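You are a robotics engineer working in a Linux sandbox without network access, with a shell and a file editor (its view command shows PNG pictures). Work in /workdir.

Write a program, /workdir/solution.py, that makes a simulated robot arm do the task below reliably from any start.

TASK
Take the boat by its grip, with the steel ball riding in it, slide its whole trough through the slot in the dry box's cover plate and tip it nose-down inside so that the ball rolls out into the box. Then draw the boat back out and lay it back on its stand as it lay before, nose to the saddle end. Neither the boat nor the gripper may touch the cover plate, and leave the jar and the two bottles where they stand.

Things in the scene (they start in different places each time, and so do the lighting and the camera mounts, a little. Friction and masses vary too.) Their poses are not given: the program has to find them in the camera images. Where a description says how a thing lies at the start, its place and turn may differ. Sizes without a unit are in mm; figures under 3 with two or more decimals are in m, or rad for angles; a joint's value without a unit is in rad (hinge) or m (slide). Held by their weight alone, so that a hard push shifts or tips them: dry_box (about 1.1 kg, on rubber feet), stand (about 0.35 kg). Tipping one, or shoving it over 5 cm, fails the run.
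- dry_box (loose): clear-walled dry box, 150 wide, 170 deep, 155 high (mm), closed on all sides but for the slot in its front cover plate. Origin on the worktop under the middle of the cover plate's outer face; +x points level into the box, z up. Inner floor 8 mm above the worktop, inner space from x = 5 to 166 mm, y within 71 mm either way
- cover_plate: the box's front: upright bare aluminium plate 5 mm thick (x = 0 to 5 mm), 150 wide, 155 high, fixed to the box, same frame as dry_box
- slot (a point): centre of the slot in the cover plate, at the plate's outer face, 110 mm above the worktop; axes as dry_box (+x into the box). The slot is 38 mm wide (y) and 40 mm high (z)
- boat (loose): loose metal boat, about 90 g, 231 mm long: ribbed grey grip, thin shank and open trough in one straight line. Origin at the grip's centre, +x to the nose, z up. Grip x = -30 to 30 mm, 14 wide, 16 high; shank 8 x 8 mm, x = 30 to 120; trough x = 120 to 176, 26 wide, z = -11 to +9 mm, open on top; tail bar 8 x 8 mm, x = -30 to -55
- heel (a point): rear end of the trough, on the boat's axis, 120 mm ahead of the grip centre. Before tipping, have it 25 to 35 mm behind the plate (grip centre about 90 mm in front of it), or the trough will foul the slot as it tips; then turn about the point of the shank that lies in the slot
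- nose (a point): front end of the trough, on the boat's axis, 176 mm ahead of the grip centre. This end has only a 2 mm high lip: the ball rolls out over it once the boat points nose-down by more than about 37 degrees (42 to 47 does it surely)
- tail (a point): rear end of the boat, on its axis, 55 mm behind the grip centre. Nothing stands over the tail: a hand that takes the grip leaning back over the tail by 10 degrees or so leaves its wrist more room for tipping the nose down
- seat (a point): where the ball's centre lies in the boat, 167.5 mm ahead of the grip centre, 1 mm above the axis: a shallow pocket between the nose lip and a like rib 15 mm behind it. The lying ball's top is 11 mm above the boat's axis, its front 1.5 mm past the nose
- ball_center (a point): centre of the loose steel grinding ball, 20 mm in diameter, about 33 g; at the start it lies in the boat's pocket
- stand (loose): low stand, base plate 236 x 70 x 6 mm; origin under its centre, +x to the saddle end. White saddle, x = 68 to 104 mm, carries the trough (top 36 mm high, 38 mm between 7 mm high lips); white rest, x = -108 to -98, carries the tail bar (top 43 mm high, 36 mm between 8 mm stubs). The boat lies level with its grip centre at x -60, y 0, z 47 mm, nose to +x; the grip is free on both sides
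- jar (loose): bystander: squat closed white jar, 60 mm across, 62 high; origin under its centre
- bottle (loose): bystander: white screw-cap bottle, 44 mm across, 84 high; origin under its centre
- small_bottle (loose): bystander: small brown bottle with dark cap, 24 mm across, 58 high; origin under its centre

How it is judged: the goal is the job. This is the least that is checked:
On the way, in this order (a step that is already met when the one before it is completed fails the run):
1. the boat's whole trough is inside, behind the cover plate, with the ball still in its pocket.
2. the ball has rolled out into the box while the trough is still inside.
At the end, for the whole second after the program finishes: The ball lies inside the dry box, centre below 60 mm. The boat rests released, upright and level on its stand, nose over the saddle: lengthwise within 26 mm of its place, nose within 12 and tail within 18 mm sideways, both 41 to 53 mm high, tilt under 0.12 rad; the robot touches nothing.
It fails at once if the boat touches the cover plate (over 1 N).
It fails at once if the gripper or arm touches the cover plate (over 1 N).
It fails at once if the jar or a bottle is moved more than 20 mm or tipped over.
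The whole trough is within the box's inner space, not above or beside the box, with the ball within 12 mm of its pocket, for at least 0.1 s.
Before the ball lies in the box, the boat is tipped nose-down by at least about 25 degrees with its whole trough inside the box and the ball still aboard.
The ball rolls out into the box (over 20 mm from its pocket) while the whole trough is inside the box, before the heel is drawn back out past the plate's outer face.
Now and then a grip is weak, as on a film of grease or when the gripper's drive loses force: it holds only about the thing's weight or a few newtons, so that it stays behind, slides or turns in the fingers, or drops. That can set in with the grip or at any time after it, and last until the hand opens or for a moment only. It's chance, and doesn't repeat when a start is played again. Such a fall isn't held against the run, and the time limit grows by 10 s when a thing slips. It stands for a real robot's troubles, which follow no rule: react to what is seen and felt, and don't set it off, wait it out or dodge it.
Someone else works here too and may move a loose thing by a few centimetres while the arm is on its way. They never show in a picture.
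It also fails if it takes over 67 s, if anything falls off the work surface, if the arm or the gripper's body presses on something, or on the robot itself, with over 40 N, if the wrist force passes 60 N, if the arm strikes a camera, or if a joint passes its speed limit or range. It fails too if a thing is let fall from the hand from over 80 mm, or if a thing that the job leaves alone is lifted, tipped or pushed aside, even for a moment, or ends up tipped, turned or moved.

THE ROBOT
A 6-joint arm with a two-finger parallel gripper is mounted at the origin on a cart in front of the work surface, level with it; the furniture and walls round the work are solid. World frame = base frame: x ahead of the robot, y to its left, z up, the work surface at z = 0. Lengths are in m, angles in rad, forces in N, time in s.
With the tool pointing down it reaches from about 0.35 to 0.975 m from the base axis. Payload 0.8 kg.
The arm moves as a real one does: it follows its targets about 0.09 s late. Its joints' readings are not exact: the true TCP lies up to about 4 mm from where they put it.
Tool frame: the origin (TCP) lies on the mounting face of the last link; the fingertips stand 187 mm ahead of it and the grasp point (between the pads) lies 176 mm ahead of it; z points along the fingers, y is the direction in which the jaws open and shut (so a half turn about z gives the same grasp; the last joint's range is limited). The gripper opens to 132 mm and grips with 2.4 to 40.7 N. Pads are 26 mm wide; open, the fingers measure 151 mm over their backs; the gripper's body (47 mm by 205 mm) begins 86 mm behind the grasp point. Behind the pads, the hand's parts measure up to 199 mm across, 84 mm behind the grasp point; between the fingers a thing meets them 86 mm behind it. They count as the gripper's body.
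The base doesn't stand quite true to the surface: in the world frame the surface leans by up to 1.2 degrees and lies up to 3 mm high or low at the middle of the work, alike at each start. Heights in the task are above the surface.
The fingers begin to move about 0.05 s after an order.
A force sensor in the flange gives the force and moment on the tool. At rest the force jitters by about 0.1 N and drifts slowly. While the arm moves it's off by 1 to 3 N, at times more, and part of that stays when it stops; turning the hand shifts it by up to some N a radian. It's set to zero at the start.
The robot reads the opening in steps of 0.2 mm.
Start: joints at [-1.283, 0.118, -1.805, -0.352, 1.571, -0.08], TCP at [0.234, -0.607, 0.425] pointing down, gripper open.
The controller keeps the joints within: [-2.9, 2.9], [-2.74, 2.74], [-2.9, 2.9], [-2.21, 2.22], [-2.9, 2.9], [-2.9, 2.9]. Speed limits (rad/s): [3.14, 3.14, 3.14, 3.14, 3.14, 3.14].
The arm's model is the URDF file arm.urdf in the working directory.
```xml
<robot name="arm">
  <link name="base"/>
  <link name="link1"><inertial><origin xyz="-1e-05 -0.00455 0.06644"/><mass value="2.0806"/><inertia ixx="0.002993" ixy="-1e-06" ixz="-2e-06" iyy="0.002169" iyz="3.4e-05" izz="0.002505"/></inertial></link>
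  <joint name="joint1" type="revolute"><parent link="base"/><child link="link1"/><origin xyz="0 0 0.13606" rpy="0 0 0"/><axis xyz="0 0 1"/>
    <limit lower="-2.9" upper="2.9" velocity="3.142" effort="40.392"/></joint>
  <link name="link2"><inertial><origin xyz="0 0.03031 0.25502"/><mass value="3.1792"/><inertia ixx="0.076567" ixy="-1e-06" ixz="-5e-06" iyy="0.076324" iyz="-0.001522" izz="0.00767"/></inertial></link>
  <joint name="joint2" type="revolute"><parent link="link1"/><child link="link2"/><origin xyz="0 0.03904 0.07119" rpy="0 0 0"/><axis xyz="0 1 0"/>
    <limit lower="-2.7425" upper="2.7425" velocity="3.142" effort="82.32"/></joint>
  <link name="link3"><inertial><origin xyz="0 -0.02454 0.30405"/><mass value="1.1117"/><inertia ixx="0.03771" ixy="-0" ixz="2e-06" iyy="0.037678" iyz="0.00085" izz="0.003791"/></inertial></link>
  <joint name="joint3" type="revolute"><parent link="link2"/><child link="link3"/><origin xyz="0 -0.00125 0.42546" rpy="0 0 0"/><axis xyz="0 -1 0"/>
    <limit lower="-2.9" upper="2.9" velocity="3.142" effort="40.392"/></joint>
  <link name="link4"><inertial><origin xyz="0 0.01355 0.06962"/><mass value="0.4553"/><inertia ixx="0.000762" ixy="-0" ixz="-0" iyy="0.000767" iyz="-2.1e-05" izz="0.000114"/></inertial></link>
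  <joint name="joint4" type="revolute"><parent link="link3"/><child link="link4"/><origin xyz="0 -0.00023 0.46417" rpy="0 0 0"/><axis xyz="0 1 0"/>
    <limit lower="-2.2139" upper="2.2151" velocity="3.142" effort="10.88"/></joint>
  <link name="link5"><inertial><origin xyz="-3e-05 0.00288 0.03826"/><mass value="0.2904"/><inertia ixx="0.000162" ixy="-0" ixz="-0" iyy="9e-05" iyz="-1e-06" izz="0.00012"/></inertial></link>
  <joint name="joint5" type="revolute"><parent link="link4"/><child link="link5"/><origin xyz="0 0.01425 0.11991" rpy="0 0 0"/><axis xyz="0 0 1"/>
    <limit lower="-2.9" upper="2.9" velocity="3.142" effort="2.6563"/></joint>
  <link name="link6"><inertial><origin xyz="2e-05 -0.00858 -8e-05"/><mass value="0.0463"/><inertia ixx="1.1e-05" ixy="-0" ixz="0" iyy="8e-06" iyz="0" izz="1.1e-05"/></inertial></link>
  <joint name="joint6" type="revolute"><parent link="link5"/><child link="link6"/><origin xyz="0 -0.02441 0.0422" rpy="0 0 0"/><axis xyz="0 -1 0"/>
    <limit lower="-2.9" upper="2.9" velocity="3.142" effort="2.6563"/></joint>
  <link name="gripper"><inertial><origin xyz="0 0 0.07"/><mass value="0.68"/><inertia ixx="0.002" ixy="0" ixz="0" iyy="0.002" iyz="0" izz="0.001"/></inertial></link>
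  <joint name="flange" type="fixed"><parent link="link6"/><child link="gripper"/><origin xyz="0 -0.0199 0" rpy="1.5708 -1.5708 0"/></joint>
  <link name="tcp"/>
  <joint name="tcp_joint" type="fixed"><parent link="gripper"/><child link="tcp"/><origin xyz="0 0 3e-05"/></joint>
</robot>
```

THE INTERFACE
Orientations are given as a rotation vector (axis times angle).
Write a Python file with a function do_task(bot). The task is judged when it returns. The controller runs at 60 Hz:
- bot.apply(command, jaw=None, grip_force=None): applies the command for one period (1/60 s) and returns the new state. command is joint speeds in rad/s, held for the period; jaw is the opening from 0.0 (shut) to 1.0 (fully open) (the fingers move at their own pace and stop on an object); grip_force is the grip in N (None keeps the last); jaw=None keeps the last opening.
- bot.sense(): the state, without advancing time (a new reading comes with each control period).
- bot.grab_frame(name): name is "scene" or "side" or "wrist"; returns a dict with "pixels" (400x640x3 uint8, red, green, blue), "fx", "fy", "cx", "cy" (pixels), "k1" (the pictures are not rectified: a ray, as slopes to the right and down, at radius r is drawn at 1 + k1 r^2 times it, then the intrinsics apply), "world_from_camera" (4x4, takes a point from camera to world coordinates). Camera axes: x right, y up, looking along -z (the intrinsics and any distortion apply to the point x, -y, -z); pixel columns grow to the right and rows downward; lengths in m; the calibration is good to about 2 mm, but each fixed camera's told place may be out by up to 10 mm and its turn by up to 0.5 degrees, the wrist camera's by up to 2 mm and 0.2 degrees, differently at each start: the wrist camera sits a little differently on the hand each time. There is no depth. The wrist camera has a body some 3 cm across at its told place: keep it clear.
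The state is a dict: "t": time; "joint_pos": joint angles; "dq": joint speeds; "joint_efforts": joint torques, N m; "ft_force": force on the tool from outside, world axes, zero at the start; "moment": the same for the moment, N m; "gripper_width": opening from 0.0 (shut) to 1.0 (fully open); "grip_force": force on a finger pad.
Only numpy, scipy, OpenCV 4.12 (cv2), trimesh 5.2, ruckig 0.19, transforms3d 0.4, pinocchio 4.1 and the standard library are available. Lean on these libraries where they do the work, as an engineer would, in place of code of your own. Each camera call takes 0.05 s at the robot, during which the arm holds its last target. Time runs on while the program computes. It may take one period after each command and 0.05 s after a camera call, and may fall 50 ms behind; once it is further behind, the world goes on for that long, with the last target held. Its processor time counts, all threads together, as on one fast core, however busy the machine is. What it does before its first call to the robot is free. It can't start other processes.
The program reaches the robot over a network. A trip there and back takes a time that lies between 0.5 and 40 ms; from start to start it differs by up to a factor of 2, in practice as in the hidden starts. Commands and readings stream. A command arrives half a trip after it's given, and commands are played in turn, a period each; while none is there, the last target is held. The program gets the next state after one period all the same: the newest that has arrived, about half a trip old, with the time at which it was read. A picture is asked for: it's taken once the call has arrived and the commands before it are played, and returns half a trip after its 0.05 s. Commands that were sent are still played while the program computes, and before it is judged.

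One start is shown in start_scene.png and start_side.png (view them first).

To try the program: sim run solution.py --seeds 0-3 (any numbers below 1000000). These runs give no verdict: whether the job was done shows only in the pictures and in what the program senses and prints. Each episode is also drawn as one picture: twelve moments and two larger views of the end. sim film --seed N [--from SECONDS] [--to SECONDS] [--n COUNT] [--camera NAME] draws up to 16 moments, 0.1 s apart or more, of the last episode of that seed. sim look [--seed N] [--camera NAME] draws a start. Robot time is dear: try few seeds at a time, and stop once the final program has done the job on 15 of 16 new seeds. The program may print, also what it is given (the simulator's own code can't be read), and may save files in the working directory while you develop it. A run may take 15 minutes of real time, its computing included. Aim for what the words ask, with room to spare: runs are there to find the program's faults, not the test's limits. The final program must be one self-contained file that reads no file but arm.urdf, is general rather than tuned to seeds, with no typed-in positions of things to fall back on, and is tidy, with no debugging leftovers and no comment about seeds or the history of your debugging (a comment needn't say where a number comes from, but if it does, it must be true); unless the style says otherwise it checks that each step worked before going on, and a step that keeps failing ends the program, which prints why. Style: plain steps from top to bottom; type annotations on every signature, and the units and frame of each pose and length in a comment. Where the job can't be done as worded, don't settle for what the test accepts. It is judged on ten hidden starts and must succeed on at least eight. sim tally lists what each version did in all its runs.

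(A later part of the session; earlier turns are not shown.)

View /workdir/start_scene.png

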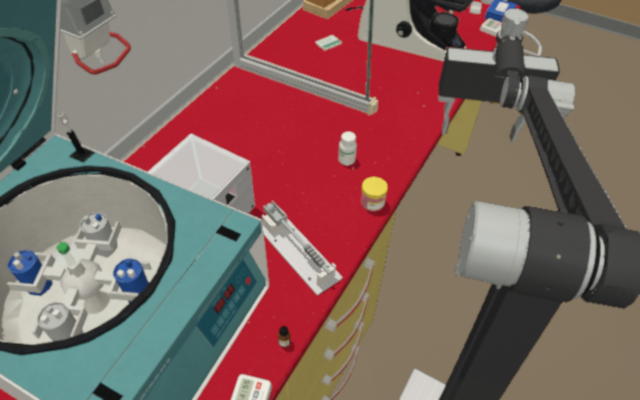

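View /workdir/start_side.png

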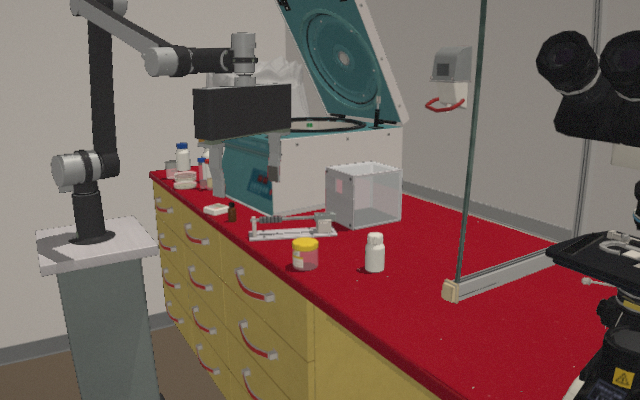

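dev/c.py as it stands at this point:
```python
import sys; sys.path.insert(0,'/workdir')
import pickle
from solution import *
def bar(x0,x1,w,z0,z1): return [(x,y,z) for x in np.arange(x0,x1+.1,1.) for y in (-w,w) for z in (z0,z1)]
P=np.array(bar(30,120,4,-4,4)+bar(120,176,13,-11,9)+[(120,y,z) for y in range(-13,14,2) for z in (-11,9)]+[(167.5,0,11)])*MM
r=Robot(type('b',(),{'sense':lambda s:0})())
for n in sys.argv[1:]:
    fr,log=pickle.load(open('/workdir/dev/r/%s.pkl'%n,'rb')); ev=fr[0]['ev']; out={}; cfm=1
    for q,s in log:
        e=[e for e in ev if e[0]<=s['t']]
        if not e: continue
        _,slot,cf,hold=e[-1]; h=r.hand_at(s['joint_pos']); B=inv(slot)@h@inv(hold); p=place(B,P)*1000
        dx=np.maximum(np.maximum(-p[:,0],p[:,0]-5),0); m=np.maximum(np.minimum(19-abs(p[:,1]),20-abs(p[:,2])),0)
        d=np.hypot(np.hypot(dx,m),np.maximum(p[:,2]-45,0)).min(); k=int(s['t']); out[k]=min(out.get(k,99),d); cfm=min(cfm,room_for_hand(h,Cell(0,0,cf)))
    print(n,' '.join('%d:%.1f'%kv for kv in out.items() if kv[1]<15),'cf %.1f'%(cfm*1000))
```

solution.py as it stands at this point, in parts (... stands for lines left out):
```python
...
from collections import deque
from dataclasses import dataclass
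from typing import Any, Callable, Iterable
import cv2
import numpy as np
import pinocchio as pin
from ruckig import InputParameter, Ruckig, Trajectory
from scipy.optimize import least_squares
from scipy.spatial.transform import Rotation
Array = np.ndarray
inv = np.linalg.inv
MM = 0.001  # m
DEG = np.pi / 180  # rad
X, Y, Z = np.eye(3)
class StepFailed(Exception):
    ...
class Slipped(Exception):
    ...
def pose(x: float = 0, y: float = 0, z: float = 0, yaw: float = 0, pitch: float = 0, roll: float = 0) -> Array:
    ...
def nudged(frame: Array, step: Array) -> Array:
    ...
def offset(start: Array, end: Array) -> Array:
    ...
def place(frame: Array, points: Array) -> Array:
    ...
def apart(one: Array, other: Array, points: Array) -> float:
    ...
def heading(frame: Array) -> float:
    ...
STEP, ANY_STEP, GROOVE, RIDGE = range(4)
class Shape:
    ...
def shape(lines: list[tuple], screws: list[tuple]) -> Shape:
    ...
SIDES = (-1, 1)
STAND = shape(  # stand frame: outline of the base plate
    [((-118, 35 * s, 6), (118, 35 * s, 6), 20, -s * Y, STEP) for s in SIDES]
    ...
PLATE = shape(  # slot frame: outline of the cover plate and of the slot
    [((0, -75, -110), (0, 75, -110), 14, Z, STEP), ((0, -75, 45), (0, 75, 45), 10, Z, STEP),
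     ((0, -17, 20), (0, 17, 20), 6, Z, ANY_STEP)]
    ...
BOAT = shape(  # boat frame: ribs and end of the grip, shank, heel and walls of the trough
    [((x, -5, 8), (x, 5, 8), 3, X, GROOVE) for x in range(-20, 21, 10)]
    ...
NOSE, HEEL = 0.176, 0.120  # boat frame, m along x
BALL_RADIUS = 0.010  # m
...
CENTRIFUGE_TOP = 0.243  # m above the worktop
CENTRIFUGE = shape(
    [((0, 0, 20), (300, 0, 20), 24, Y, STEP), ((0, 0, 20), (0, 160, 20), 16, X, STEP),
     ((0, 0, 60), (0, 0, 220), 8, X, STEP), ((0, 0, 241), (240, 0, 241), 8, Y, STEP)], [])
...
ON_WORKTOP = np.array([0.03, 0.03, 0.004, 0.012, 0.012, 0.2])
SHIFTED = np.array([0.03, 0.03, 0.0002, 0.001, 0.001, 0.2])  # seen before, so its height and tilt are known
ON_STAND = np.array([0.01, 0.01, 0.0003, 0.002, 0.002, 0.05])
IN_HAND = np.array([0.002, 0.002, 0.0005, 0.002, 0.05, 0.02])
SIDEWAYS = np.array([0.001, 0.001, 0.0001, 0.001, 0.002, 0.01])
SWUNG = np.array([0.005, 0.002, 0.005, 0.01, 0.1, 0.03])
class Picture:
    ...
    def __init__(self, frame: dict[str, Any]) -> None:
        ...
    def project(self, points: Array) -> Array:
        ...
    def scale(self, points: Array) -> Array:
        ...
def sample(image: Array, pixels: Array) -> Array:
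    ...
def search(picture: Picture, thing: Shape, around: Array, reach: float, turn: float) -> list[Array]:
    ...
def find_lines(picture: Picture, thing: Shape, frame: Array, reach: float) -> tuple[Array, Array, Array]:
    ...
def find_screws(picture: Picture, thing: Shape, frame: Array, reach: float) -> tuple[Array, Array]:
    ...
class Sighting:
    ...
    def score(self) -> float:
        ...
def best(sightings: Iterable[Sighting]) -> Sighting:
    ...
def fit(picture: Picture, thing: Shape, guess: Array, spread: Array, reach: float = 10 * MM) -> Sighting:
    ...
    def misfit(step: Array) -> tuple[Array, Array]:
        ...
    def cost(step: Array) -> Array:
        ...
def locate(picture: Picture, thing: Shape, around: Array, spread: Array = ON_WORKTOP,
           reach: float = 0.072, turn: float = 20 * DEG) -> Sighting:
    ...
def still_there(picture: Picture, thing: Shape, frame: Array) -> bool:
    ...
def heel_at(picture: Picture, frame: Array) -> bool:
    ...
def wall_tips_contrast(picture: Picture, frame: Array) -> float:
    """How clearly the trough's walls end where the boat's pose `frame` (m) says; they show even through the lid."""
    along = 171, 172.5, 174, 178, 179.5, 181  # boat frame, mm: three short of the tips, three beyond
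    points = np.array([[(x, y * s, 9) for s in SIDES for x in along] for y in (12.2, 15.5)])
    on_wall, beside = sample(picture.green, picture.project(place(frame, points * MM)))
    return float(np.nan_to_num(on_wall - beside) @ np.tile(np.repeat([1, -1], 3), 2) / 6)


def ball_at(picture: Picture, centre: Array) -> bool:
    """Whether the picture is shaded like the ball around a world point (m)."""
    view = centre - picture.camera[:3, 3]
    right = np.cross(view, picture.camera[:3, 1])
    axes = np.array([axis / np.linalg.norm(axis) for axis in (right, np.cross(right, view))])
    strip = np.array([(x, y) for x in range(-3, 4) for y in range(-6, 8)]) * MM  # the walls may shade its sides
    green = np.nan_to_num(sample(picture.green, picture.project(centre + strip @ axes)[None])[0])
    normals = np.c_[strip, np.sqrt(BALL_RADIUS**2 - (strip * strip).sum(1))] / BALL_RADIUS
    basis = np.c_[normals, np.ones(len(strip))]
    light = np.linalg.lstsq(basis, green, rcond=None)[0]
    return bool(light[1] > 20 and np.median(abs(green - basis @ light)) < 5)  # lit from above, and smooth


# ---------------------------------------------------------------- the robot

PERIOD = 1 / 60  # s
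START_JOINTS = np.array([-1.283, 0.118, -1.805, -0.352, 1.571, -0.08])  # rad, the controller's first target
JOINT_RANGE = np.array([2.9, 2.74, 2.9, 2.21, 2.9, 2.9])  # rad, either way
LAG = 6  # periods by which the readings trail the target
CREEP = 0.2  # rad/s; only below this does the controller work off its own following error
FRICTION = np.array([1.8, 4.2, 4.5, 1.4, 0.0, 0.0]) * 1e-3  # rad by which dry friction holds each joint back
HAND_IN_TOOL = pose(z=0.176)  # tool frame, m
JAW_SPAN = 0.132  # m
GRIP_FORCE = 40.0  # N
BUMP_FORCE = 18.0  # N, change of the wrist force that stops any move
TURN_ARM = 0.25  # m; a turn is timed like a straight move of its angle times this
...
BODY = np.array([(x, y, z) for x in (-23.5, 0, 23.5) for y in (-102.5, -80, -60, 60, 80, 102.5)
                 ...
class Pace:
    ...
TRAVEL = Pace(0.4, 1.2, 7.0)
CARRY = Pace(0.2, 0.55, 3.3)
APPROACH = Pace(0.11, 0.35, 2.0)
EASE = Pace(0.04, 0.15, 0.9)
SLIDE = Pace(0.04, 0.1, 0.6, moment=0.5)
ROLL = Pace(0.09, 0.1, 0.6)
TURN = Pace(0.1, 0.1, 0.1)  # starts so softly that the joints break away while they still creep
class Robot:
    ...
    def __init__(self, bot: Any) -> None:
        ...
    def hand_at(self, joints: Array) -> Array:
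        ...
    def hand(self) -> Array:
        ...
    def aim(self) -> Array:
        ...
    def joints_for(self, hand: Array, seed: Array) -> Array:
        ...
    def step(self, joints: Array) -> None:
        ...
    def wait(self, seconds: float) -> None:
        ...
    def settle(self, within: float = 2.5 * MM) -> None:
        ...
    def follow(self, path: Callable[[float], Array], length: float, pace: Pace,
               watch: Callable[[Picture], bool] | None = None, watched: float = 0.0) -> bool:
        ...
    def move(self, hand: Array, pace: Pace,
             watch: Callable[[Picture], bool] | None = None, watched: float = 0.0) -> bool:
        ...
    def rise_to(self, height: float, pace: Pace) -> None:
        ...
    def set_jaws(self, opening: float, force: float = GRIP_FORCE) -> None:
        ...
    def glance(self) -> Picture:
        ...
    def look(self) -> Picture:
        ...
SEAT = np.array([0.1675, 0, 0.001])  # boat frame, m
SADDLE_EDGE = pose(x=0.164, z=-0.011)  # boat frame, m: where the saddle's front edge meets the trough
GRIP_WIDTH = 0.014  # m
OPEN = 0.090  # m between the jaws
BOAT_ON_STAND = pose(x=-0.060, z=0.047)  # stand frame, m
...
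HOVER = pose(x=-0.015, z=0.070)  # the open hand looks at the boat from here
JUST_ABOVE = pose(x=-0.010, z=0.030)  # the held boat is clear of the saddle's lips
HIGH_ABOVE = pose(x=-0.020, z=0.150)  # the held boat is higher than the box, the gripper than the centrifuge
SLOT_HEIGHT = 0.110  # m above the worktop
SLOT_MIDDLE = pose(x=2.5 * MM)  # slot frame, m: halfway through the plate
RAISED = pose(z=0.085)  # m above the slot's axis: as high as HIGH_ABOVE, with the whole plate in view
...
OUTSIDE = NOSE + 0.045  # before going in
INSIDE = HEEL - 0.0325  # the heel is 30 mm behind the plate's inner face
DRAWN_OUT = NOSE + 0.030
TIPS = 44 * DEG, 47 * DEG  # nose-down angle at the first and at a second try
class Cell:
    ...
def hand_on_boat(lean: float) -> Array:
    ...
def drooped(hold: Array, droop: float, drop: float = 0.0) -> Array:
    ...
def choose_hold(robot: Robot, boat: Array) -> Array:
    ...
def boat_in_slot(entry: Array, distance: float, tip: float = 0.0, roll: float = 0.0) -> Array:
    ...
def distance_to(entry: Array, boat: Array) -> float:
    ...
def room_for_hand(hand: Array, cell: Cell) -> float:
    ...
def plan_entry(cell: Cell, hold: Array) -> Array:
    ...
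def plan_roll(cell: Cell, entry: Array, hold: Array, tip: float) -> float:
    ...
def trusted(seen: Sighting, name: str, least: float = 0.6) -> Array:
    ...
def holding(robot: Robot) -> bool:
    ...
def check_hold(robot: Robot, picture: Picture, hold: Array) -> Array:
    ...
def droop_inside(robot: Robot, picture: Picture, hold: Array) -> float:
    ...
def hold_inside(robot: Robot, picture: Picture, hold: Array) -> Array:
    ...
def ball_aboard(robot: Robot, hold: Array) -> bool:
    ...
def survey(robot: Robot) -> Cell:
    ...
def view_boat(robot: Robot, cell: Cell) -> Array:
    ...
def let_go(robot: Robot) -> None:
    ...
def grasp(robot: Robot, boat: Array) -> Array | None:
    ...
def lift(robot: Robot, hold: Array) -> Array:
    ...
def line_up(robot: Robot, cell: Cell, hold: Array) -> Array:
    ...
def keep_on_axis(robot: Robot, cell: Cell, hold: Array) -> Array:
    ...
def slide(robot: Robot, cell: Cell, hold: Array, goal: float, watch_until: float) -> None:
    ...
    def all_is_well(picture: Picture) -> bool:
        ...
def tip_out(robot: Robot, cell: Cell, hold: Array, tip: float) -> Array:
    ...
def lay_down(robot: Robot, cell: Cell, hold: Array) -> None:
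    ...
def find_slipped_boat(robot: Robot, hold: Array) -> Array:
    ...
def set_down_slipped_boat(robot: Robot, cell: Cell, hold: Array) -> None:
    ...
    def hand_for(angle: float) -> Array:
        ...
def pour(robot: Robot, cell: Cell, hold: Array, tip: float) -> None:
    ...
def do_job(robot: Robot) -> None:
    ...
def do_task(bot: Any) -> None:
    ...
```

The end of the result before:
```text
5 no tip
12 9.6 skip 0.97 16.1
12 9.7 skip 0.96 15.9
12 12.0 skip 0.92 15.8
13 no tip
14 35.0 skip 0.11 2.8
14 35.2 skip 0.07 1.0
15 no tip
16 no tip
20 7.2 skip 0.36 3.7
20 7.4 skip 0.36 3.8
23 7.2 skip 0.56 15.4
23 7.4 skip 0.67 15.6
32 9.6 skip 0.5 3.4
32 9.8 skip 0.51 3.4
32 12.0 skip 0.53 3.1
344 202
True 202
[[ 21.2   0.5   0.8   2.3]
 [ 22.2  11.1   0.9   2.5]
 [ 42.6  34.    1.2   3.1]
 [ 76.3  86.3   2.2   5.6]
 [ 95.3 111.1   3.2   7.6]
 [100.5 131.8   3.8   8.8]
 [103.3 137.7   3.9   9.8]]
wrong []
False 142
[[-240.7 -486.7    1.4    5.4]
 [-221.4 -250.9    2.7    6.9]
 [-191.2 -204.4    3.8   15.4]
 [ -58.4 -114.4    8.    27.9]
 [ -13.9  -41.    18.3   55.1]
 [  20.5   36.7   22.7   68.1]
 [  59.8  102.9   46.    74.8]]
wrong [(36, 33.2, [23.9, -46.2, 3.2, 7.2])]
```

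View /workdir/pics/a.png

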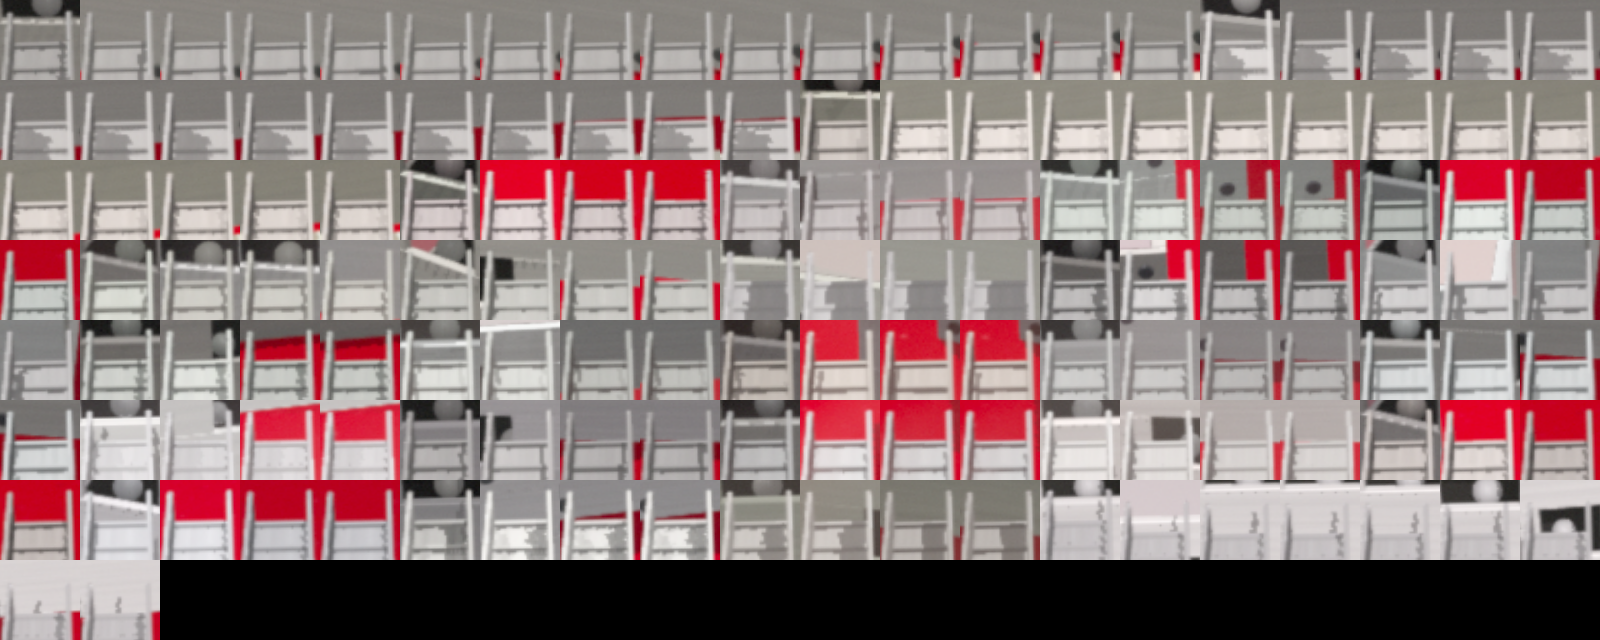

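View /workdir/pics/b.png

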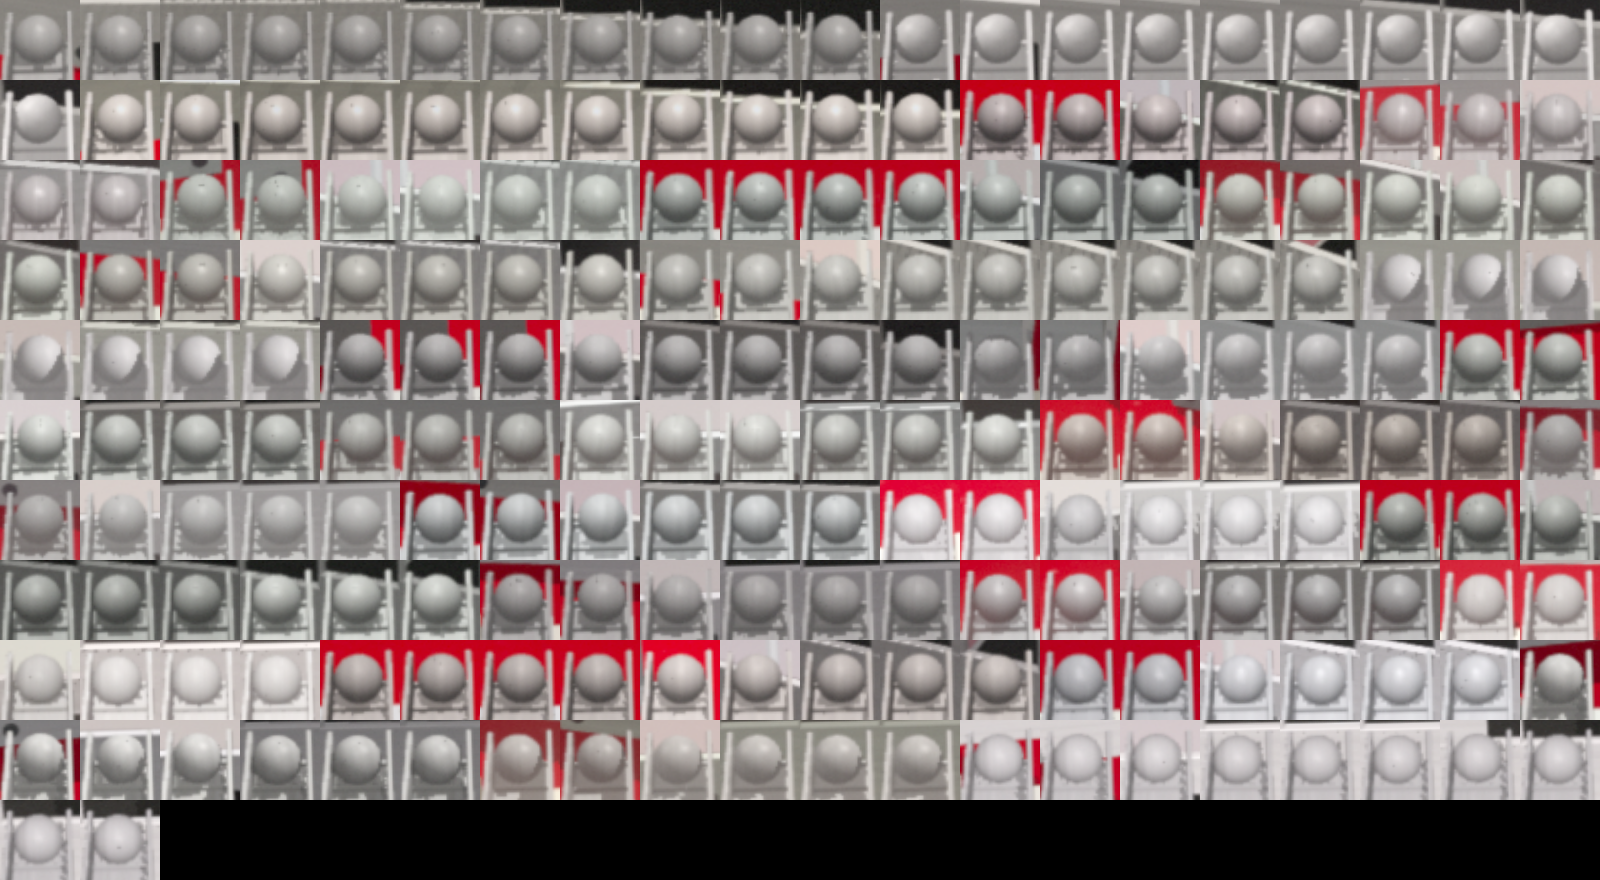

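```bash
cd /workdir && cat > dev/b3.py <<'E'
import sys; sys.path.insert(0,'/workdir')
import pickle
from solution import *
D=pickle.load(open('dev/balls.pkl','rb'))
def feat(picture,centre):
    view = centre - picture.camera[:3, 3]
    right = np.cross(view, picture.camera[:3, 1])
    axes = np.array([axis / np.linalg.norm(axis) for axis in (right, np.cross(right, view))])
    strip = np.array([(x, y) for x in range(-3, 4) for y in range(-6, 8)]) * MM
    green = np.nan_to_num(sample(picture.green, picture.project(centre + strip @ axes)[None])[0])
    normals = np.c_[strip, np.sqrt(BALL_RADIUS**2 - (strip * strip).sum(1))] / BALL_RADIUS
    basis = np.c_[normals, np.ones(len(strip))]
    light = np.linalg.lstsq(basis, green, rcond=None)[0]
    res=abs(green - basis @ light)
    g=np.stack(np.meshgrid(np.arange(-5,6),np.arange(-5,6)),-1)*MM
    G=np.nan_to_num(sample(picture.green,picture.project(centre+g@axes)))
    bend=abs(np.median(np.diff(G,2,axis=0),axis=1)).max()
    step=abs(np.median(np.diff(G,1,axis=0),axis=1)); 
    # outline
    a=np.radians(np.arange(0,360,15)); u=np.c_[np.cos(a),np.sin(a)]
    def ring(r): return np.nan_to_num(sample(picture.green,picture.project(centre+r*MM*u@axes)[None])[0])
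    rim=np.median(ring(4)-ring(8.5))
    return light[1],light[2],light[1]+light[2],np.median(res),bend,step.max()-np.median(step),rim,rim/bend,(light[1]+light[2])/bend
np.set_printoptions(suppress=True,linewidth=150)
for k in (4,5):
  for lab in (True,False):
    A=np.array([feat(Picture(o[3]),place(o[k],SEAT)) for o in D if o[2]==lab]); print(k,lab,'l1 l2 l1+l2 med bend step rim'); print(np.percentile(A,[0,1,5,50,95,99,100],axis=0).round(1))
E
python3 dev/b3.py
```

```text
4 True l1 l2 l1+l2 med bend step rim
[[ 21.2   0.5  74.9   0.8   1.    0.9   8.4   2.8  25. ]
 [ 21.6  10.7  78.8   0.9   1.3   1.1  10.2   3.5  31.2]
 [ 37.2  14.9  86.7   1.    1.6   1.4  12.8   4.9  35.4]
 [ 76.3  86.3 157.    2.2   2.6   3.5  28.3  10.3  60. ]
 [ 97.3 126.8 218.7   3.7   4.2   6.5  39.   20.2  89.9]
 [101.6 133.2 222.9   3.8   4.8   7.3  47.   26.5 117.8]
 [103.3 137.7 228.3   3.9   5.2   8.1  49.1  28.7 122.6]]
4 False l1 l2 l1+l2 med bend step rim
[[-240.7 -486.7 -556.2    1.4    4.     0.6  -58.    -0.9   -8.3]
 [-232.4 -295.6 -421.9    1.4    4.7    2.   -27.3   -0.4   -4.7]
 [-206.9 -233.4 -383.3    3.1   11.1   10.6  -18.9   -0.3   -3.8]
 [ -58.4 -114.4 -171.     8.    74.4   40.    -1.2   -0.    -2.1]
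 [  12.5    4.5   24.3   20.5  143.8   94.4    2.3    0.     2.2]
 [  28.6   71.6   93.6   23.2  148.4  103.1    9.2    0.5    6.7]
 [  59.8  102.9  137.4   46.   150.6  111.6   19.7    0.9    7.5]]
5 True l1 l2 l1+l2 med bend step rim
[[ 12.9   7.9  75.7   0.8   1.2   0.8   9.1   3.   23.6]
 [ 20.9  11.3  79.7   0.8   1.4   0.9  10.3   3.4  27.8]
 [ 36.7  24.5  98.9   1.1   1.6   1.4  12.7   4.6  31.9]
 [ 73.9  88.8 155.3   2.3   2.6   3.3  28.6  10.6  61.1]
 [ 97.7 128.1 213.    3.4   4.2   6.   45.9  19.5  90.7]
 [101.7 143.4 220.6   3.9   5.7   6.9  56.5  22.3 107.8]
 [105.1 151.9 224.6   4.    6.6   7.7  60.6  23.1 119.8]]
5 False l1 l2 l1+l2 med bend step rim
[[-240.3 -349.7 -504.4    2.5    6.7    8.9  -47.8   -0.6   -6.5]
 [-232.1 -300.4 -485.3    2.6    8.1    9.4  -41.2   -0.5   -4.7]
 [-204.  -277.4 -414.6    3.2   11.2   10.5  -26.5   -0.3   -4. ]
 [ -50.7 -115.7 -177.     8.1   76.9   41.3   -1.3   -0.    -2.2]
 [  18.2   28.8   28.4   20.4  138.    99.5    2.3    0.     2.5]
 [  38.4   87.1   96.3   26.2  148.1  114.5    7.5    0.6    7.1]
 [  56.8  118.   174.8   49.1  179.6  128.2   10.3    0.7    8.8]]
```

```bash
cd /workdir && python3 - <<'E'
s=open('solution.py').read()
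a=s.index('def ball_at('); b=s.index('# ---------------------------------------------------------------- the robot')
s=s[:a]+'''def ball_at(picture: Picture, centre: Array) -> bool:
    """Whether the ball lies at its seat (world, m): it darkens towards its rim and hides the nose's sharp lip."""
    view = centre - picture.camera[:3, 3]
    right = np.cross(view, picture.camera[:3, 1])
    axes = np.array([axis / np.linalg.norm(axis) for axis in (right, np.cross(right, view))])
    angles = np.arange(0, 360, 15) * DEG
    rings = np.multiply.outer([0.4, 0.85], np.c_[np.cos(angles), np.sin(angles)]) * BALL_RADIUS  # m across the view
    square = np.stack(np.meshgrid(*[np.linspace(-0.5, 0.5, 11)] * 2), -1) * BALL_RADIUS  # m across the view
    (inner, rim), middle = (np.nan_to_num(sample(picture.green, picture.project(centre + points @ axes)))
                            for points in (rings, square))
    lip = abs(np.median(np.diff(middle, 2, axis=0), axis=1)).max()
    return bool(np.median(inner - rim) > max(1.6 * lip, 4))


'''+s[b:]
open('solution.py','w').write(s)
E
awk 'length>120' solution.py; python3 - <<'E'
import pickle
from solution import *
D=pickle.load(open('dev/balls.pkl','rb')); rng=np.random.default_rng(0)
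for sd in (0,0.5,1.0):
    print(sd,[(o[0],round(o[1],1),o[2]) for o in D for _ in range(3 if sd else 1) if ball_at(Picture(o[3]),place(o[4],SEAT)+rng.normal(size=3)*sd*MM)!=o[2]])
E
rm -rf __pycache__; md5sum solution.py
```

```bash
cd /workdir/dev && python3 v.py 35 && cat m.py
```

View /workdir/pics/b.png

```text
0 []
0.5 [(7, 9.3, np.True_), (9, 6.0, np.True_), (12, 19.4, np.True_), (12, 20.4, np.True_), (12, 22.9, np.True_), (20, 6.2, np.True_), (20, 14.0, np.True_), (20, 17.8, np.True_), (21, 6.3, np.True_), (21, 12.1, np.True_), (23, 13.1, np.True_), (24, 6.7, np.True_), (24, 11.6, np.True_), (24, 11.6, np.True_), (26, 6.8, np.True_), (26, 11.6, np.True_), (28, 11.8, np.True_), (32, 24.7, np.True_), (35, 7.4, np.True_)]
1.0 [(7, 6.8, np.True_), (7, 9.3, np.True_), (7, 10.7, np.True_), (7, 10.9, np.True_), (7, 11.3, np.True_), (7, 11.7, np.True_), (7, 11.7, np.True_), (7, 12.0, np.True_), (8, 12.4, np.True_), (8, 12.8, np.True_), (9, 7.0, np.True_), (9, 11.2, np.True_), (12, 7.1, np.True_), (12, 19.4, np.True_), (12, 20.4, np.True_), (12, 22.9, np.True_), (12, 24.4, np.True_), (12, 25.9, np.True_), (14, 6.5, np.True_), (14, 12.1, np.True_), (14, 12.7, np.True_), (17, 11.1, np.True_), (18, 7.6, np.True_), (20, 6.2, np.True_), (20, 13.0, np.True_), (20, 13.0, np.True_), (20, 14.0, np.True_), (20, 16.3, np.True_), (20, 17.8, np.True_), (20, 17.8, np.True_), (21, 6.3, np.True_), (21, 6.3, np.True_), (21, 6.3, np.True_), (21, 7.3, np.True_), (21, 10.6, np.True_), (21, 12.1, np.True_), (21, 12.1, np.True_), (22, 6.4, np.True_), (22, 6.4, np.True_), (23, 14.1, np.True_), (23, 16.7, np.True_), (23, 17.9, np.True_), (23, 20.9, np.True_), (24, 6.7, np.True_), (24, 10.0, np.True_), (25, 11.1, np.True_), (25, 11.2, np.True_), (26, 10.0, np.True_), (26, 11.6, np.True_), (26, 11.6, np.True_), (26, 12.2, np.True_), (27, 7.3, np.True_), (28, 6.2, np.True_), (28, 11.8, np.True_), (28, 15.3, np.True_), (29, 7.3, np.True_), (29, 9.6, np.True_), (30, 6.4, np.True_), (30, 7.5, np.True_),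 (30, 12.2, np.True_), (32, 7.2, np.True_), (32, 24.7, np.True_), (35, 7.4, np.True_), (35, 9.7, np.True_), (35, 11.9, np.True_), (36, 10.9, np.True_)]
36fd7de23a833c6394a65693a3fbe711  solution.py
```

```text
import sys; sys.path.insert(0,'/workdir')
import pickle
from solution import *
from scipy.ndimage import median_filter, uniform_filter1d
r=Robot(type('b',(),{'sense':lambda s:0})())
for n in sys.argv[1:]:
    fr,log=pickle.load(open('/workdir/dev/r/%s.pkl'%n,'rb')); ev=fr[0]['ev']
    if not ev: continue
    _,slot,cf,hold=ev[-1]; Mo=np.array([s['moment'] for q,s in log]); t=np.array([s['t'] for q,s in log])
    d=np.array([np.linalg.norm((r.hand_at(s['joint_pos'])@inv(hold))[:3,3]-slot[:3,3]) for q,s in log])
    hp=np.linalg.norm(uniform_filter1d(Mo,3,axis=0)-median_filter(Mo,(41,1)),axis=1)*(d<.18)
    print(n,'moment spike in slot %.3f at %.1f'%(hp.max(),t[hp.argmax()]))
```

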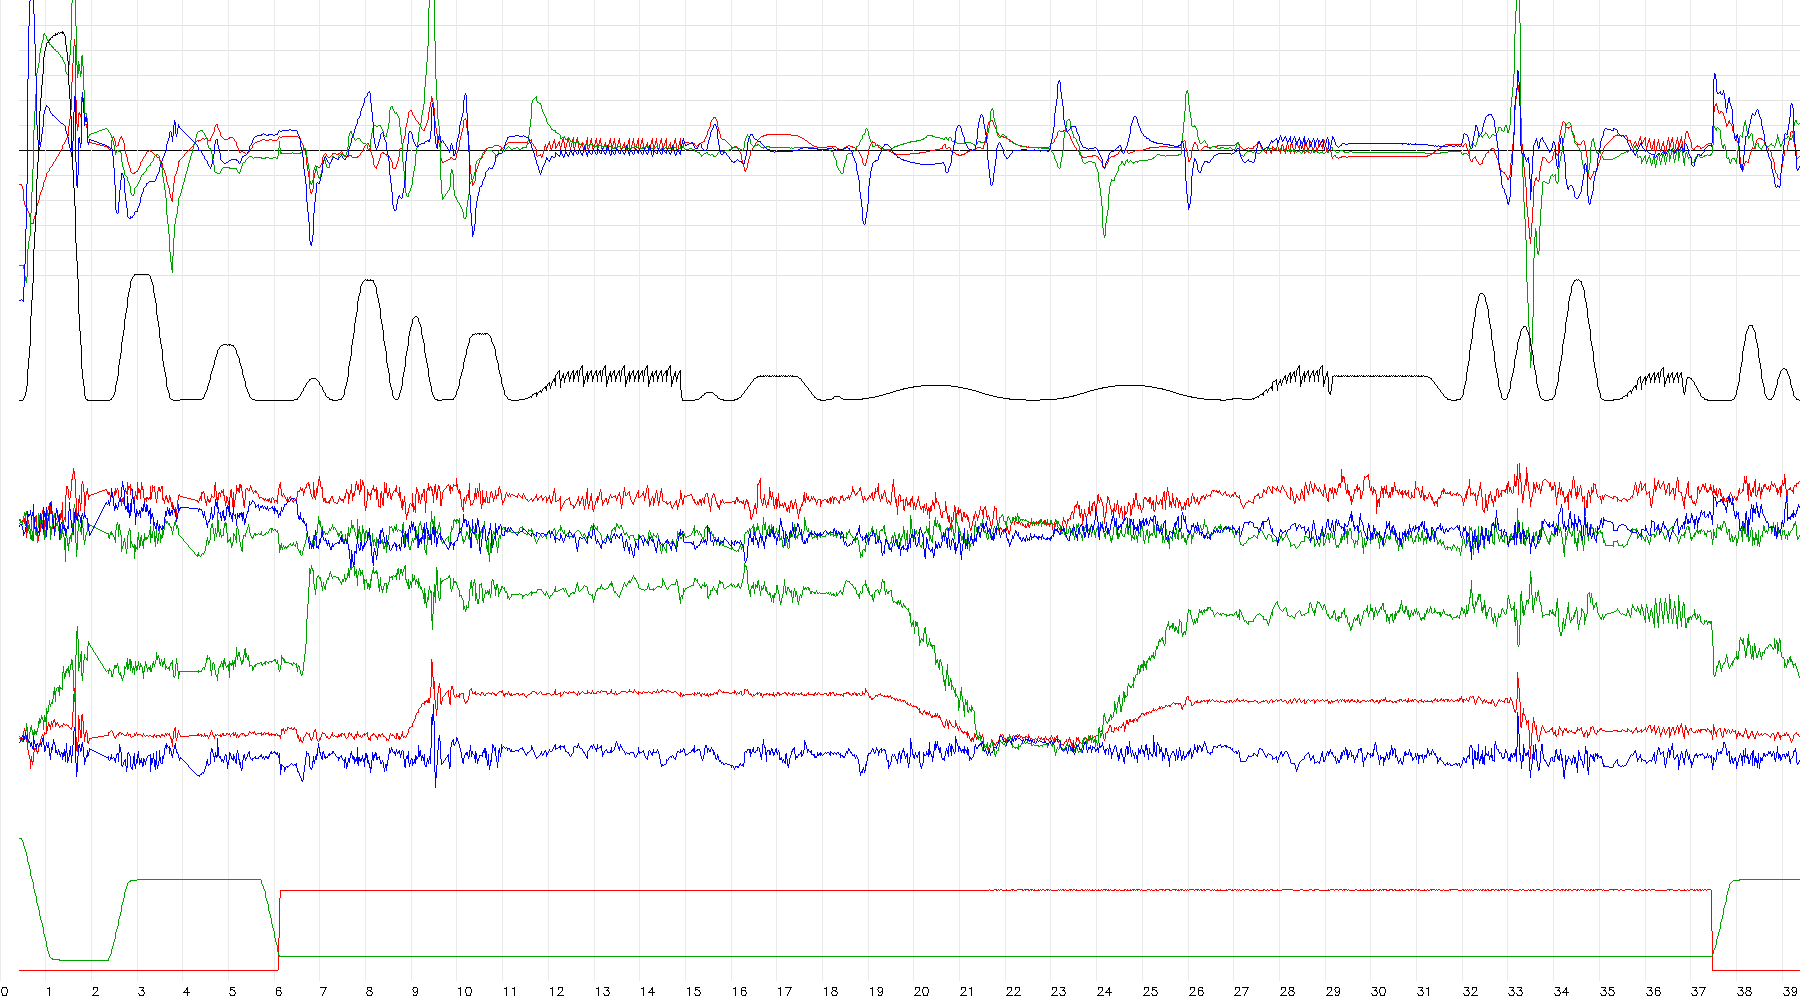

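```bash
cd /workdir && cat > dev/b4.py <<'E'
import sys; sys.path.insert(0,'/workdir')
import pickle
from solution import *
D=pickle.load(open('dev/balls.pkl','rb')); P=[Picture(o[3]) for o in D]; L=np.array([o[2] for o in D])
def feat(picture,centre,r1,r2,h,shift):
    view = centre - picture.camera[:3, 3]
    right = np.cross(view, picture.camera[:3, 1])
    axes = np.array([axis / np.linalg.norm(axis) for axis in (right, np.cross(right, view))])
    angles = np.arange(0, 360, 15) * DEG
    rings = np.multiply.outer([r1, r2], np.c_[np.cos(angles), np.sin(angles)]) * BALL_RADIUS
    square = np.stack(np.meshgrid(*[np.linspace(-h, h, int(20*h)+1)] * 2), -1) * BALL_RADIUS
    (inner, rim), middle = (np.nan_to_num(sample(picture.green, picture.project(centre + points @ axes))) for points in (rings, square))
    lip = abs(np.median(np.diff(middle, 2, axis=0), axis=1)).max()
    d=inner-rim
    return np.median(d),np.mean(d),np.median(d[:12]+d[12:])/2,lip
np.set_printoptions(suppress=True,linewidth=150)
for par in [(.4,.85,.5),(.3,.75,.5),(.3,.7,.4),(.2,.7,.5),(.2,.8,.5)]:
  for sd in (0,.5,1):
    rng=np.random.default_rng(0)
    A=np.array([[feat(p,place(o[4],SEAT)+rng.normal(size=3)*sd*MM,*par,0) for o,p in zip(D,P)] for _ in range(3)])
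    R=A[...,:3]/np.maximum(A[...,3:],2)
    print(par,sd,'ball min/1%',np.percentile(R[:,L],[0,1],axis=(0,1)).T.round(1).tolist(),'empty 99%/max',np.percentile(R[:,~L],[99,100],axis=(0,1)).T.round(1).tolist(),'lip',np.percentile(A[:,L,3],[99,100]).round(1))
E
python3 dev/b4.py
```

```text
(0.4, 0.85, 0.5) 0 ball min/1% [[2.8, 3.5], [1.4, 2.3], [0.1, 1.3]] empty 99%/max [[0.5, 0.9], [1.4, 1.5], [1.9, 2.0]] lip [4.8 5.2]
(0.4, 0.85, 0.5) 0.5 ball min/1% [[-2.9, -0.0], [-2.5, 0.7], [-4.8, -0.6]] empty 99%/max [[0.6, 1.0], [1.2, 2.2], [1.8, 3.0]] lip [4.9 6.7]
(0.4, 0.85, 0.5) 1 ball min/1% [[-8.4, -4.3], [-6.5, -3.5], [-9.7, -5.3]] empty 99%/max [[0.5, 1.0], [1.4, 1.8], [1.5, 2.1]] lip [5.7 8.9]
(0.3, 0.75, 0.5) 0 ball min/1% [[3.4, 3.7], [1.1, 2.0], [0.8, 1.9]] empty 99%/max [[0.8, 0.9], [2.0, 2.3], [2.4, 2.5]] lip [4.8 5.2]
(0.3, 0.75, 0.5) 0.5 ball min/1% [[-0.7, 2.9], [0.2, 1.3], [0.4, 1.1]] empty 99%/max [[0.8, 1.1], [2.1, 3.1], [2.2, 2.9]] lip [4.9 6.7]
(0.3, 0.75, 0.5) 1 ball min/1% [[-3.9, -1.1], [-3.4, -0.7], [-4.8, -1.3]] empty 99%/max [[0.7, 1.1], [1.4, 2.2], [1.2, 2.2]] lip [5.7 8.9]
(0.3, 0.7, 0.4) 0 ball min/1% [[2.8, 3.5], [0.9, 1.7], [0.9, 1.4]] empty 99%/max [[0.8, 0.9], [2.6, 2.7], [2.5, 2.7]] lip [5.3 5.7]
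(0.3, 0.7, 0.4) 0.5 ball min/1% [[1.4, 3.3], [0.4, 1.3], [0.5, 1.5]] empty 99%/max [[0.8, 1.2], [3.0, 3.4], [2.5, 3.2]] lip [5.4 6.7]
(0.3, 0.7, 0.4) 1 ball min/1% [[-7.7, 1.7], [-5.9, -0.3], [-6.7, -0.6]] empty 99%/max [[0.8, 1.9], [2.3, 3.4], [2.0, 3.3]] lip [5.8 9.2]
(0.2, 0.7, 0.5) 0 ball min/1% [[1.9, 2.9], [1.3, 1.7], [1.5, 1.7]] empty 99%/max [[0.7, 1.0], [2.3, 2.6], [2.3, 2.3]] lip [4.8 5.2]
(0.2, 0.7, 0.5) 0.5 ball min/1% [[1.6, 2.7], [0.6, 1.4], [0.7, 1.7]] empty 99%/max [[0.7, 1.2], [2.3, 3.3], [2.0, 2.6]] lip [4.9 6.7]
(0.2, 0.7, 0.5) 1 ball min/1% [[-3.2, 1.9], [-3.0, -0.1], [-2.6, -0.2]] empty 99%/max [[0.7, 1.0], [1.5, 2.3], [1.5, 1.8]] lip [5.7 8.9]
(0.2, 0.8, 0.5) 0 ball min/1% [[4.7, 5.7], [1.8, 3.0], [1.1, 2.5]] empty 99%/max [[0.9, 1.0], [1.5, 1.7], [2.1, 2.2]] lip [4.8 5.2]
(0.2, 0.8, 0.5) 0.5 ball min/1% [[-1.9, 4.0], [-0.5, 1.9], [-1.1, 1.0]] empty 99%/max [[0.8, 1.2], [1.5, 3.0], [1.8, 3.1]] lip [4.9 6.7]
(0.2, 0.8, 0.5) 1 ball min/1% [[-4.9, -1.2], [-3.7, -1.9], [-5.1, -3.5]] empty 99%/max [[0.9, 1.2], [1.3, 2.0], [1.3, 2.1]] lip [5.7 8.9]
```

```bash
cd /workdir && cat > dev/b5.py <<'E'
import sys; sys.path.insert(0,'/workdir')
import pickle
from solution import *
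D=pickle.load(open('dev/balls.pkl','rb')); P=[Picture(o[3]) for o in D]; L=np.array([o[2] for o in D])
def feat(picture,centre,r1,r2,sh):
    view = centre - picture.camera[:3, 3]
    right = np.cross(view, picture.camera[:3, 1])
    axes = np.array([axis / np.linalg.norm(axis) for axis in (right, np.cross(right, view))])
    def green(p): return np.nan_to_num(sample(picture.green, picture.project(centre + p*BALL_RADIUS @ axes)))
    angles = np.arange(0, 360, 15) * DEG
    ring=np.c_[np.cos(angles), np.sin(angles)]
    square = np.stack(np.meshgrid(*[np.linspace(-.5, .5, 11)] * 2), -1)
    shifts=np.array([(x,y) for x in (-sh,0,sh) for y in (-sh,0,sh)])[:,None]
    lip = abs(np.median(np.diff(green(square), 2, axis=0), axis=1)).max()
    return np.median(green(shifts+r1*ring)-green(shifts+r2*ring),axis=1).max(),lip
for par in [(.2,.8,.1),(.2,.8,.15),(.3,.75,.1),(.2,.75,.15),(.2,.7,.1)]:
  for sd in (0,.5,1):
    rng=np.random.default_rng(0)
    A=np.array([[feat(p,place(o[4],SEAT)+rng.normal(size=3)*sd*MM,*par) for o,p in zip(D,P)] for _ in range(3)])
    R=A[...,0]/np.maximum(A[...,1],2)
    print(par,sd,'ball min/1%',np.percentile(R[:,L],[0,1]).round(1).tolist(),'empty 99%/max',np.percentile(R[:,~L],[99,100]).round(1).tolist(), 'min rim',A[:,L,0].min().round(1))
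E
python3 dev/b5.py
```

```text
(0.2, 0.8, 0.1) 0 ball min/1% [6.3, 6.9] empty 99%/max [2.0, 2.0] min rim 18.2
(0.2, 0.8, 0.1) 0.5 ball min/1% [4.1, 5.8] empty 99%/max [1.2, 2.2] min rim 16.3
(0.2, 0.8, 0.1) 1 ball min/1% [-1.6, 5.0] empty 99%/max [1.1, 1.5] min rim -13.1
(0.2, 0.8, 0.15) 0 ball min/1% [6.3, 8.1] empty 99%/max [1.8, 1.8] min rim 19.5
(0.2, 0.8, 0.15) 0.5 ball min/1% [5.1, 6.6] empty 99%/max [1.4, 2.0] min rim 15.8
(0.2, 0.8, 0.15) 1 ball min/1% [-0.2, 5.9] empty 99%/max [1.5, 2.0] min rim -1.9
(0.3, 0.75, 0.1) 0 ball min/1% [4.7, 4.8] empty 99%/max [1.9, 2.0] min rim 14.0
(0.3, 0.75, 0.1) 0.5 ball min/1% [3.1, 4.6] empty 99%/max [1.8, 1.9] min rim 12.8
(0.3, 0.75, 0.1) 1 ball min/1% [-1.2, 4.0] empty 99%/max [1.2, 1.3] min rim -10.2
(0.2, 0.75, 0.15) 0 ball min/1% [5.7, 6.6] empty 99%/max [2.0, 2.1] min rim 17.6
(0.2, 0.75, 0.15) 0.5 ball min/1% [3.3, 5.3] empty 99%/max [1.8, 2.8] min rim 13.9
(0.2, 0.75, 0.15) 1 ball min/1% [1.3, 5.1] empty 99%/max [1.3, 2.0] min rim 8.7
(0.2, 0.7, 0.1) 0 ball min/1% [4.2, 4.9] empty 99%/max [1.6, 1.7] min rim 12.8
(0.2, 0.7, 0.1) 0.5 ball min/1% [2.8, 4.0] empty 99%/max [1.3, 2.0] min rim 12.9
(0.2, 0.7, 0.1) 1 ball min/1% [0.2, 4.0] empty 99%/max [1.3, 1.6] min rim 0.7
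```

```bash
cd /workdir && python3 - <<'E'
s=open('solution.py').read()
a=s.index('def ball_at('); b=s.index('# ---------------------------------------------------------------- the robot')
s=s[:a]+'''def ball_at(picture: Picture, centre: Array) -> bool:
    """Whether the ball lies at its seat (world, m): it darkens towards its rim and hides the nose's sharp lip."""
    view = centre - picture.camera[:3, 3]
    right = np.cross(view, picture.camera[:3, 1])
    axes = np.array([axis / np.linalg.norm(axis) for axis in (right, np.cross(right, view))])

    def green(points: Array) -> Array:
        """Brightness at points given in ball radii to the right of and above the centre."""
        return np.nan_to_num(sample(picture.green, picture.project(centre + BALL_RADIUS * points @ axes)))

    ring = np.array([(np.cos(angle), np.sin(angle)) for angle in np.arange(0, 360, 15) * DEG])
    shifts = np.stack(np.meshgrid(*[[-0.15, 0, 0.15]] * 2), -1).reshape(-1, 1, 2)
    square = np.stack(np.meshgrid(*[np.linspace(-0.5, 0.5, 11)] * 2), -1)
    darkening = np.median(green(shifts + 0.2 * ring) - green(shifts + 0.8 * ring), axis=1).max()
    sharpness = abs(np.median(np.diff(green(square), 2, axis=0), axis=1)).max()
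    return bool(darkening > 3.3 * max(sharpness, 2))


'''+s[b:]
open('solution.py','w').write(s)
E
awk 'length>120' solution.py; python3 - <<'E'
import pickle
from solution import *
D=pickle.load(open('dev/balls.pkl','rb')); rng=np.random.default_rng(1)
for sd in (0,0.5,1.0):
    print(sd,[(o[0],round(o[1],1),o[2]) for o in D for _ in range(3 if sd else 1) if ball_at(Picture(o[3]),place(o[4],SEAT)+rng.normal(size=3)*sd*MM)!=o[2]])
E
rm -rf __pycache__; md5sum solution.py; sim run dev/rec.py --seeds 300-303; cd dev; python3 c.py 37 38 39 40; python3 m.py 37 38 39 40
```

```text
0 []
0.5 []
1.0 [(20, 14.0, np.True_)]
4909b53079d869abc2295ccc21127dc0  solution.py
seed 300: ran (6.65 s, 1.09 s of it while the program computed)
  peaks (forces smoothed over 0.04 s; joint_speed as a share of its limit): {'wrist_N': 43.52, 'joint_speed': 0.4}
  printed:
    2.7 stand [542.2, -216.4, 1.5] [-6.2, -0.0, 0.1] 0.67 2
    2.7 cover plate [680.3, -322.3, 112.0] [-16.5, -0.2, -0.5] 0.98 4
    2.7 centrifuge [486.4, -165.4, 0.2] [3.4, -0.2, -0.4] 0.79 0
    4.5 stand [541.8, -215.6, 0.8] [-6.2, -0.0, -0.1] 1.0 4
    4.7 boat on its stand [482.1, -209.6, 47.7] [-5.8, 0.0, -0.1] 0.93 0
    Stopped: the hand or the boat ran into something.
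    rec 37
seed 301: ran (42.94 s, 1.58 s of it while the program computed)
  peaks (forces smoothed over 0.04 s; joint_speed as a share of its limit): {'wrist_N': 2.18, 'joint_speed': 0.34}; upsets: ['dry_box was moved 23 mm at 5.2 s']
  printed:
    2.5 stand [513.8, -250.4, 0.3] [-25.0, 0.0, -0.2] 0.62 3
    2.5 cover plate [651.8, -383.8, 111.7] [-2.7, -0.1, -0.3] 0.91 3
    2.5 centrifuge [486.2, -162.7, -0.2] [3.7, -0.0, -0.3] 1.0 0
    4.1 stand [513.4, -254.7, 0.7] [-24.8, -0.1, -0.2] 1.0 4
    4.4 boat on its stand [457.2, -228.2, 47.6] [-24.6, -0.1, -0.2] 0.96 0
    h0.6 h0.3 10.3 cover plate [671.2, -372.6, 110.5] [-2.8, 0.1, -0.4] 0.8 4
    h0.5 11.6 cover plate [671.2, -372.5, 110.7] [-2.8, 0.0, -0.4] 0.95 4
    h1.0 19.4 roll 0 skew 0
    h1.8 ball False h1.9 h2.2 37.1 stand [513.2, -254.6, 0.7] [-24.9, -0.1, -0.2] 0.83 2
    41.4 stand [513.4, -254.8, 0.8] [-24.8, -0.1, -0.2] 1.0 4
    41.6 boat on its stand [459.5, -229.1, 47.6] [-24.7, -0.1, -0.2] 0.93 0
    Done: the ball has left the boat inside the box, and the boat lies on its stand.
    rec 39
seed 302: ran (41.48 s, 1.52 s of it while the program computed)
  peaks (forces smoothed over 0.04 s; joint_speed as a share of its limit): {'wrist_N': 2.01, 'joint_speed': 0.34}; upsets: ['dry_box was moved 35 mm at 4.9 s']
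  printed:
    2.3 stand [459.0, -353.5, 1.4] [-5.9, 0.1, -0.4] 0.85 2
    2.3 cover plate [634.2, -304.8, 109.5] [-10.3, -0.0, -0.7] 0.88 3
    2.3 centrifuge [483.1, -166.9, 1.3] [3.6, 0.2, -0.4] 0.91 0
    4.1 stand [461.3, -359.6, 0.5] [-5.8, 0.1, -0.3] 0.98 4
    4.4 boat on its stand [403.5, -349.8, 47.6] [-5.4, 0.1, -0.3] 0.94 0
    h0.4 h0.5 9.8 cover plate [601.8, -291.6, 109.7] [-10.1, -0.2, -0.5] 0.82 3
    h0.6 10.8 cover plate [601.5, -291.9, 109.8] [-10.3, -0.2, -0.6] 0.77 3
    h0.5 18.5 roll 0 skew 7
    h1.0 ball False h0.9 h1.4 35.7 stand [461.1, -359.4, 0.5] [-5.8, 0.1, -0.3] 0.77 2
    40.0 stand [461.5, -359.6, 0.1] [-5.8, -0.0, -0.2] 0.98 4
    40.2 boat on its stand [402.1, -353.0, 47.1] [-5.9, 0.0, -0.2] 0.94 0
    Done: the ball has left the boat inside the box, and the boat lies on its stand.
    rec 38
seed 303: ran (40.47 s, 1.43 s of it while the program computed)
  peaks (forces smoothed over 0.04 s; joint_speed as a share of its limit): {'wrist_N': 2.09, 'joint_speed': 0.3}
  printed:
    2.3 stand [488.9, -319.9, 2.4] [-1.8, -0.0, -0.4] 0.71 2
    2.3 cover plate [680.5, -291.8, 111.9] [-15.9, -0.2, -0.4] 0.86 4
    2.3 centrifuge [487.4, -166.2, 1.1] [3.7, 0.1, -0.5] 0.98 0
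    4.0 stand [488.5, -314.2, 2.4] [-2.0, -0.0, -0.2] 0.98 4
    4.2 boat on its stand [427.4, -312.6, 49.3] [-2.4, 0.0, -0.2] 0.89 0
    h0.7 h0.9 9.7 cover plate [680.0, -291.4, 112.0] [-15.9, -0.3, -0.4] 0.82 4
    h1.0 17.3 roll 0 skew 13
    h2.0 ball False h1.9 h2.1 34.7 stand [488.1, -313.9, 2.3] [-2.0, -0.0, -0.2] 0.85 2
    38.9 stand [488.5, -314.1, 2.4] [-2.0, -0.1, -0.2] 1.0 4
    39.2 boat on its stand [428.9, -312.1, 49.3] [-2.0, -0.0, -0.2] 0.88 0
    Done: the ball has left the boat inside the box, and the boat lies on its stand.
    rec 40
seed 300 drawn, picture: /workdir/pics/film_57_300.png
seed 301 drawn, picture: /workdir/pics/film_57_301.png
seed 302 drawn, picture: /workdir/pics/film_57_302.png
seed 303 drawn, picture: /workdir/pics/film_57_303.png
4 run
37  cf 1000.0
38 14:5.7 15:5.4 16:5.3 17:5.5 18:14.0 19:13.9 20:12.4 21:8.0 22:8.0 23:5.6 24:8.7 25:12.5 26:12.2 27:14.0 28:14.2 29:5.3 30:5.3 31:5.3 36:14.3 37:7.8 38:7.8 39:8.8 cf 13.5
39 15:6.0 16:5.9 17:5.6 18:6.0 19:14.4 20:13.3 21:12.4 22:6.7 23:6.8 24:6.2 25:9.6 26:13.2 27:12.8 28:14.7 29:14.7 30:5.7 31:5.8 32:5.8 cf 11.9
40 13:4.9 14:4.8 15:4.8 16:4.9 17:13.3 18:12.9 19:11.5 20:6.7 21:7.2 22:5.4 23:8.8 24:12.6 25:11.6 26:13.4 27:10.9 28:4.8 29:4.8 30:4.8 cf 10.1
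38 moment spike in slot 0.061 at 24.4
39 moment spike in slot 0.085 at 22.8
40 moment spike in slot 0.051 at 23.3
```

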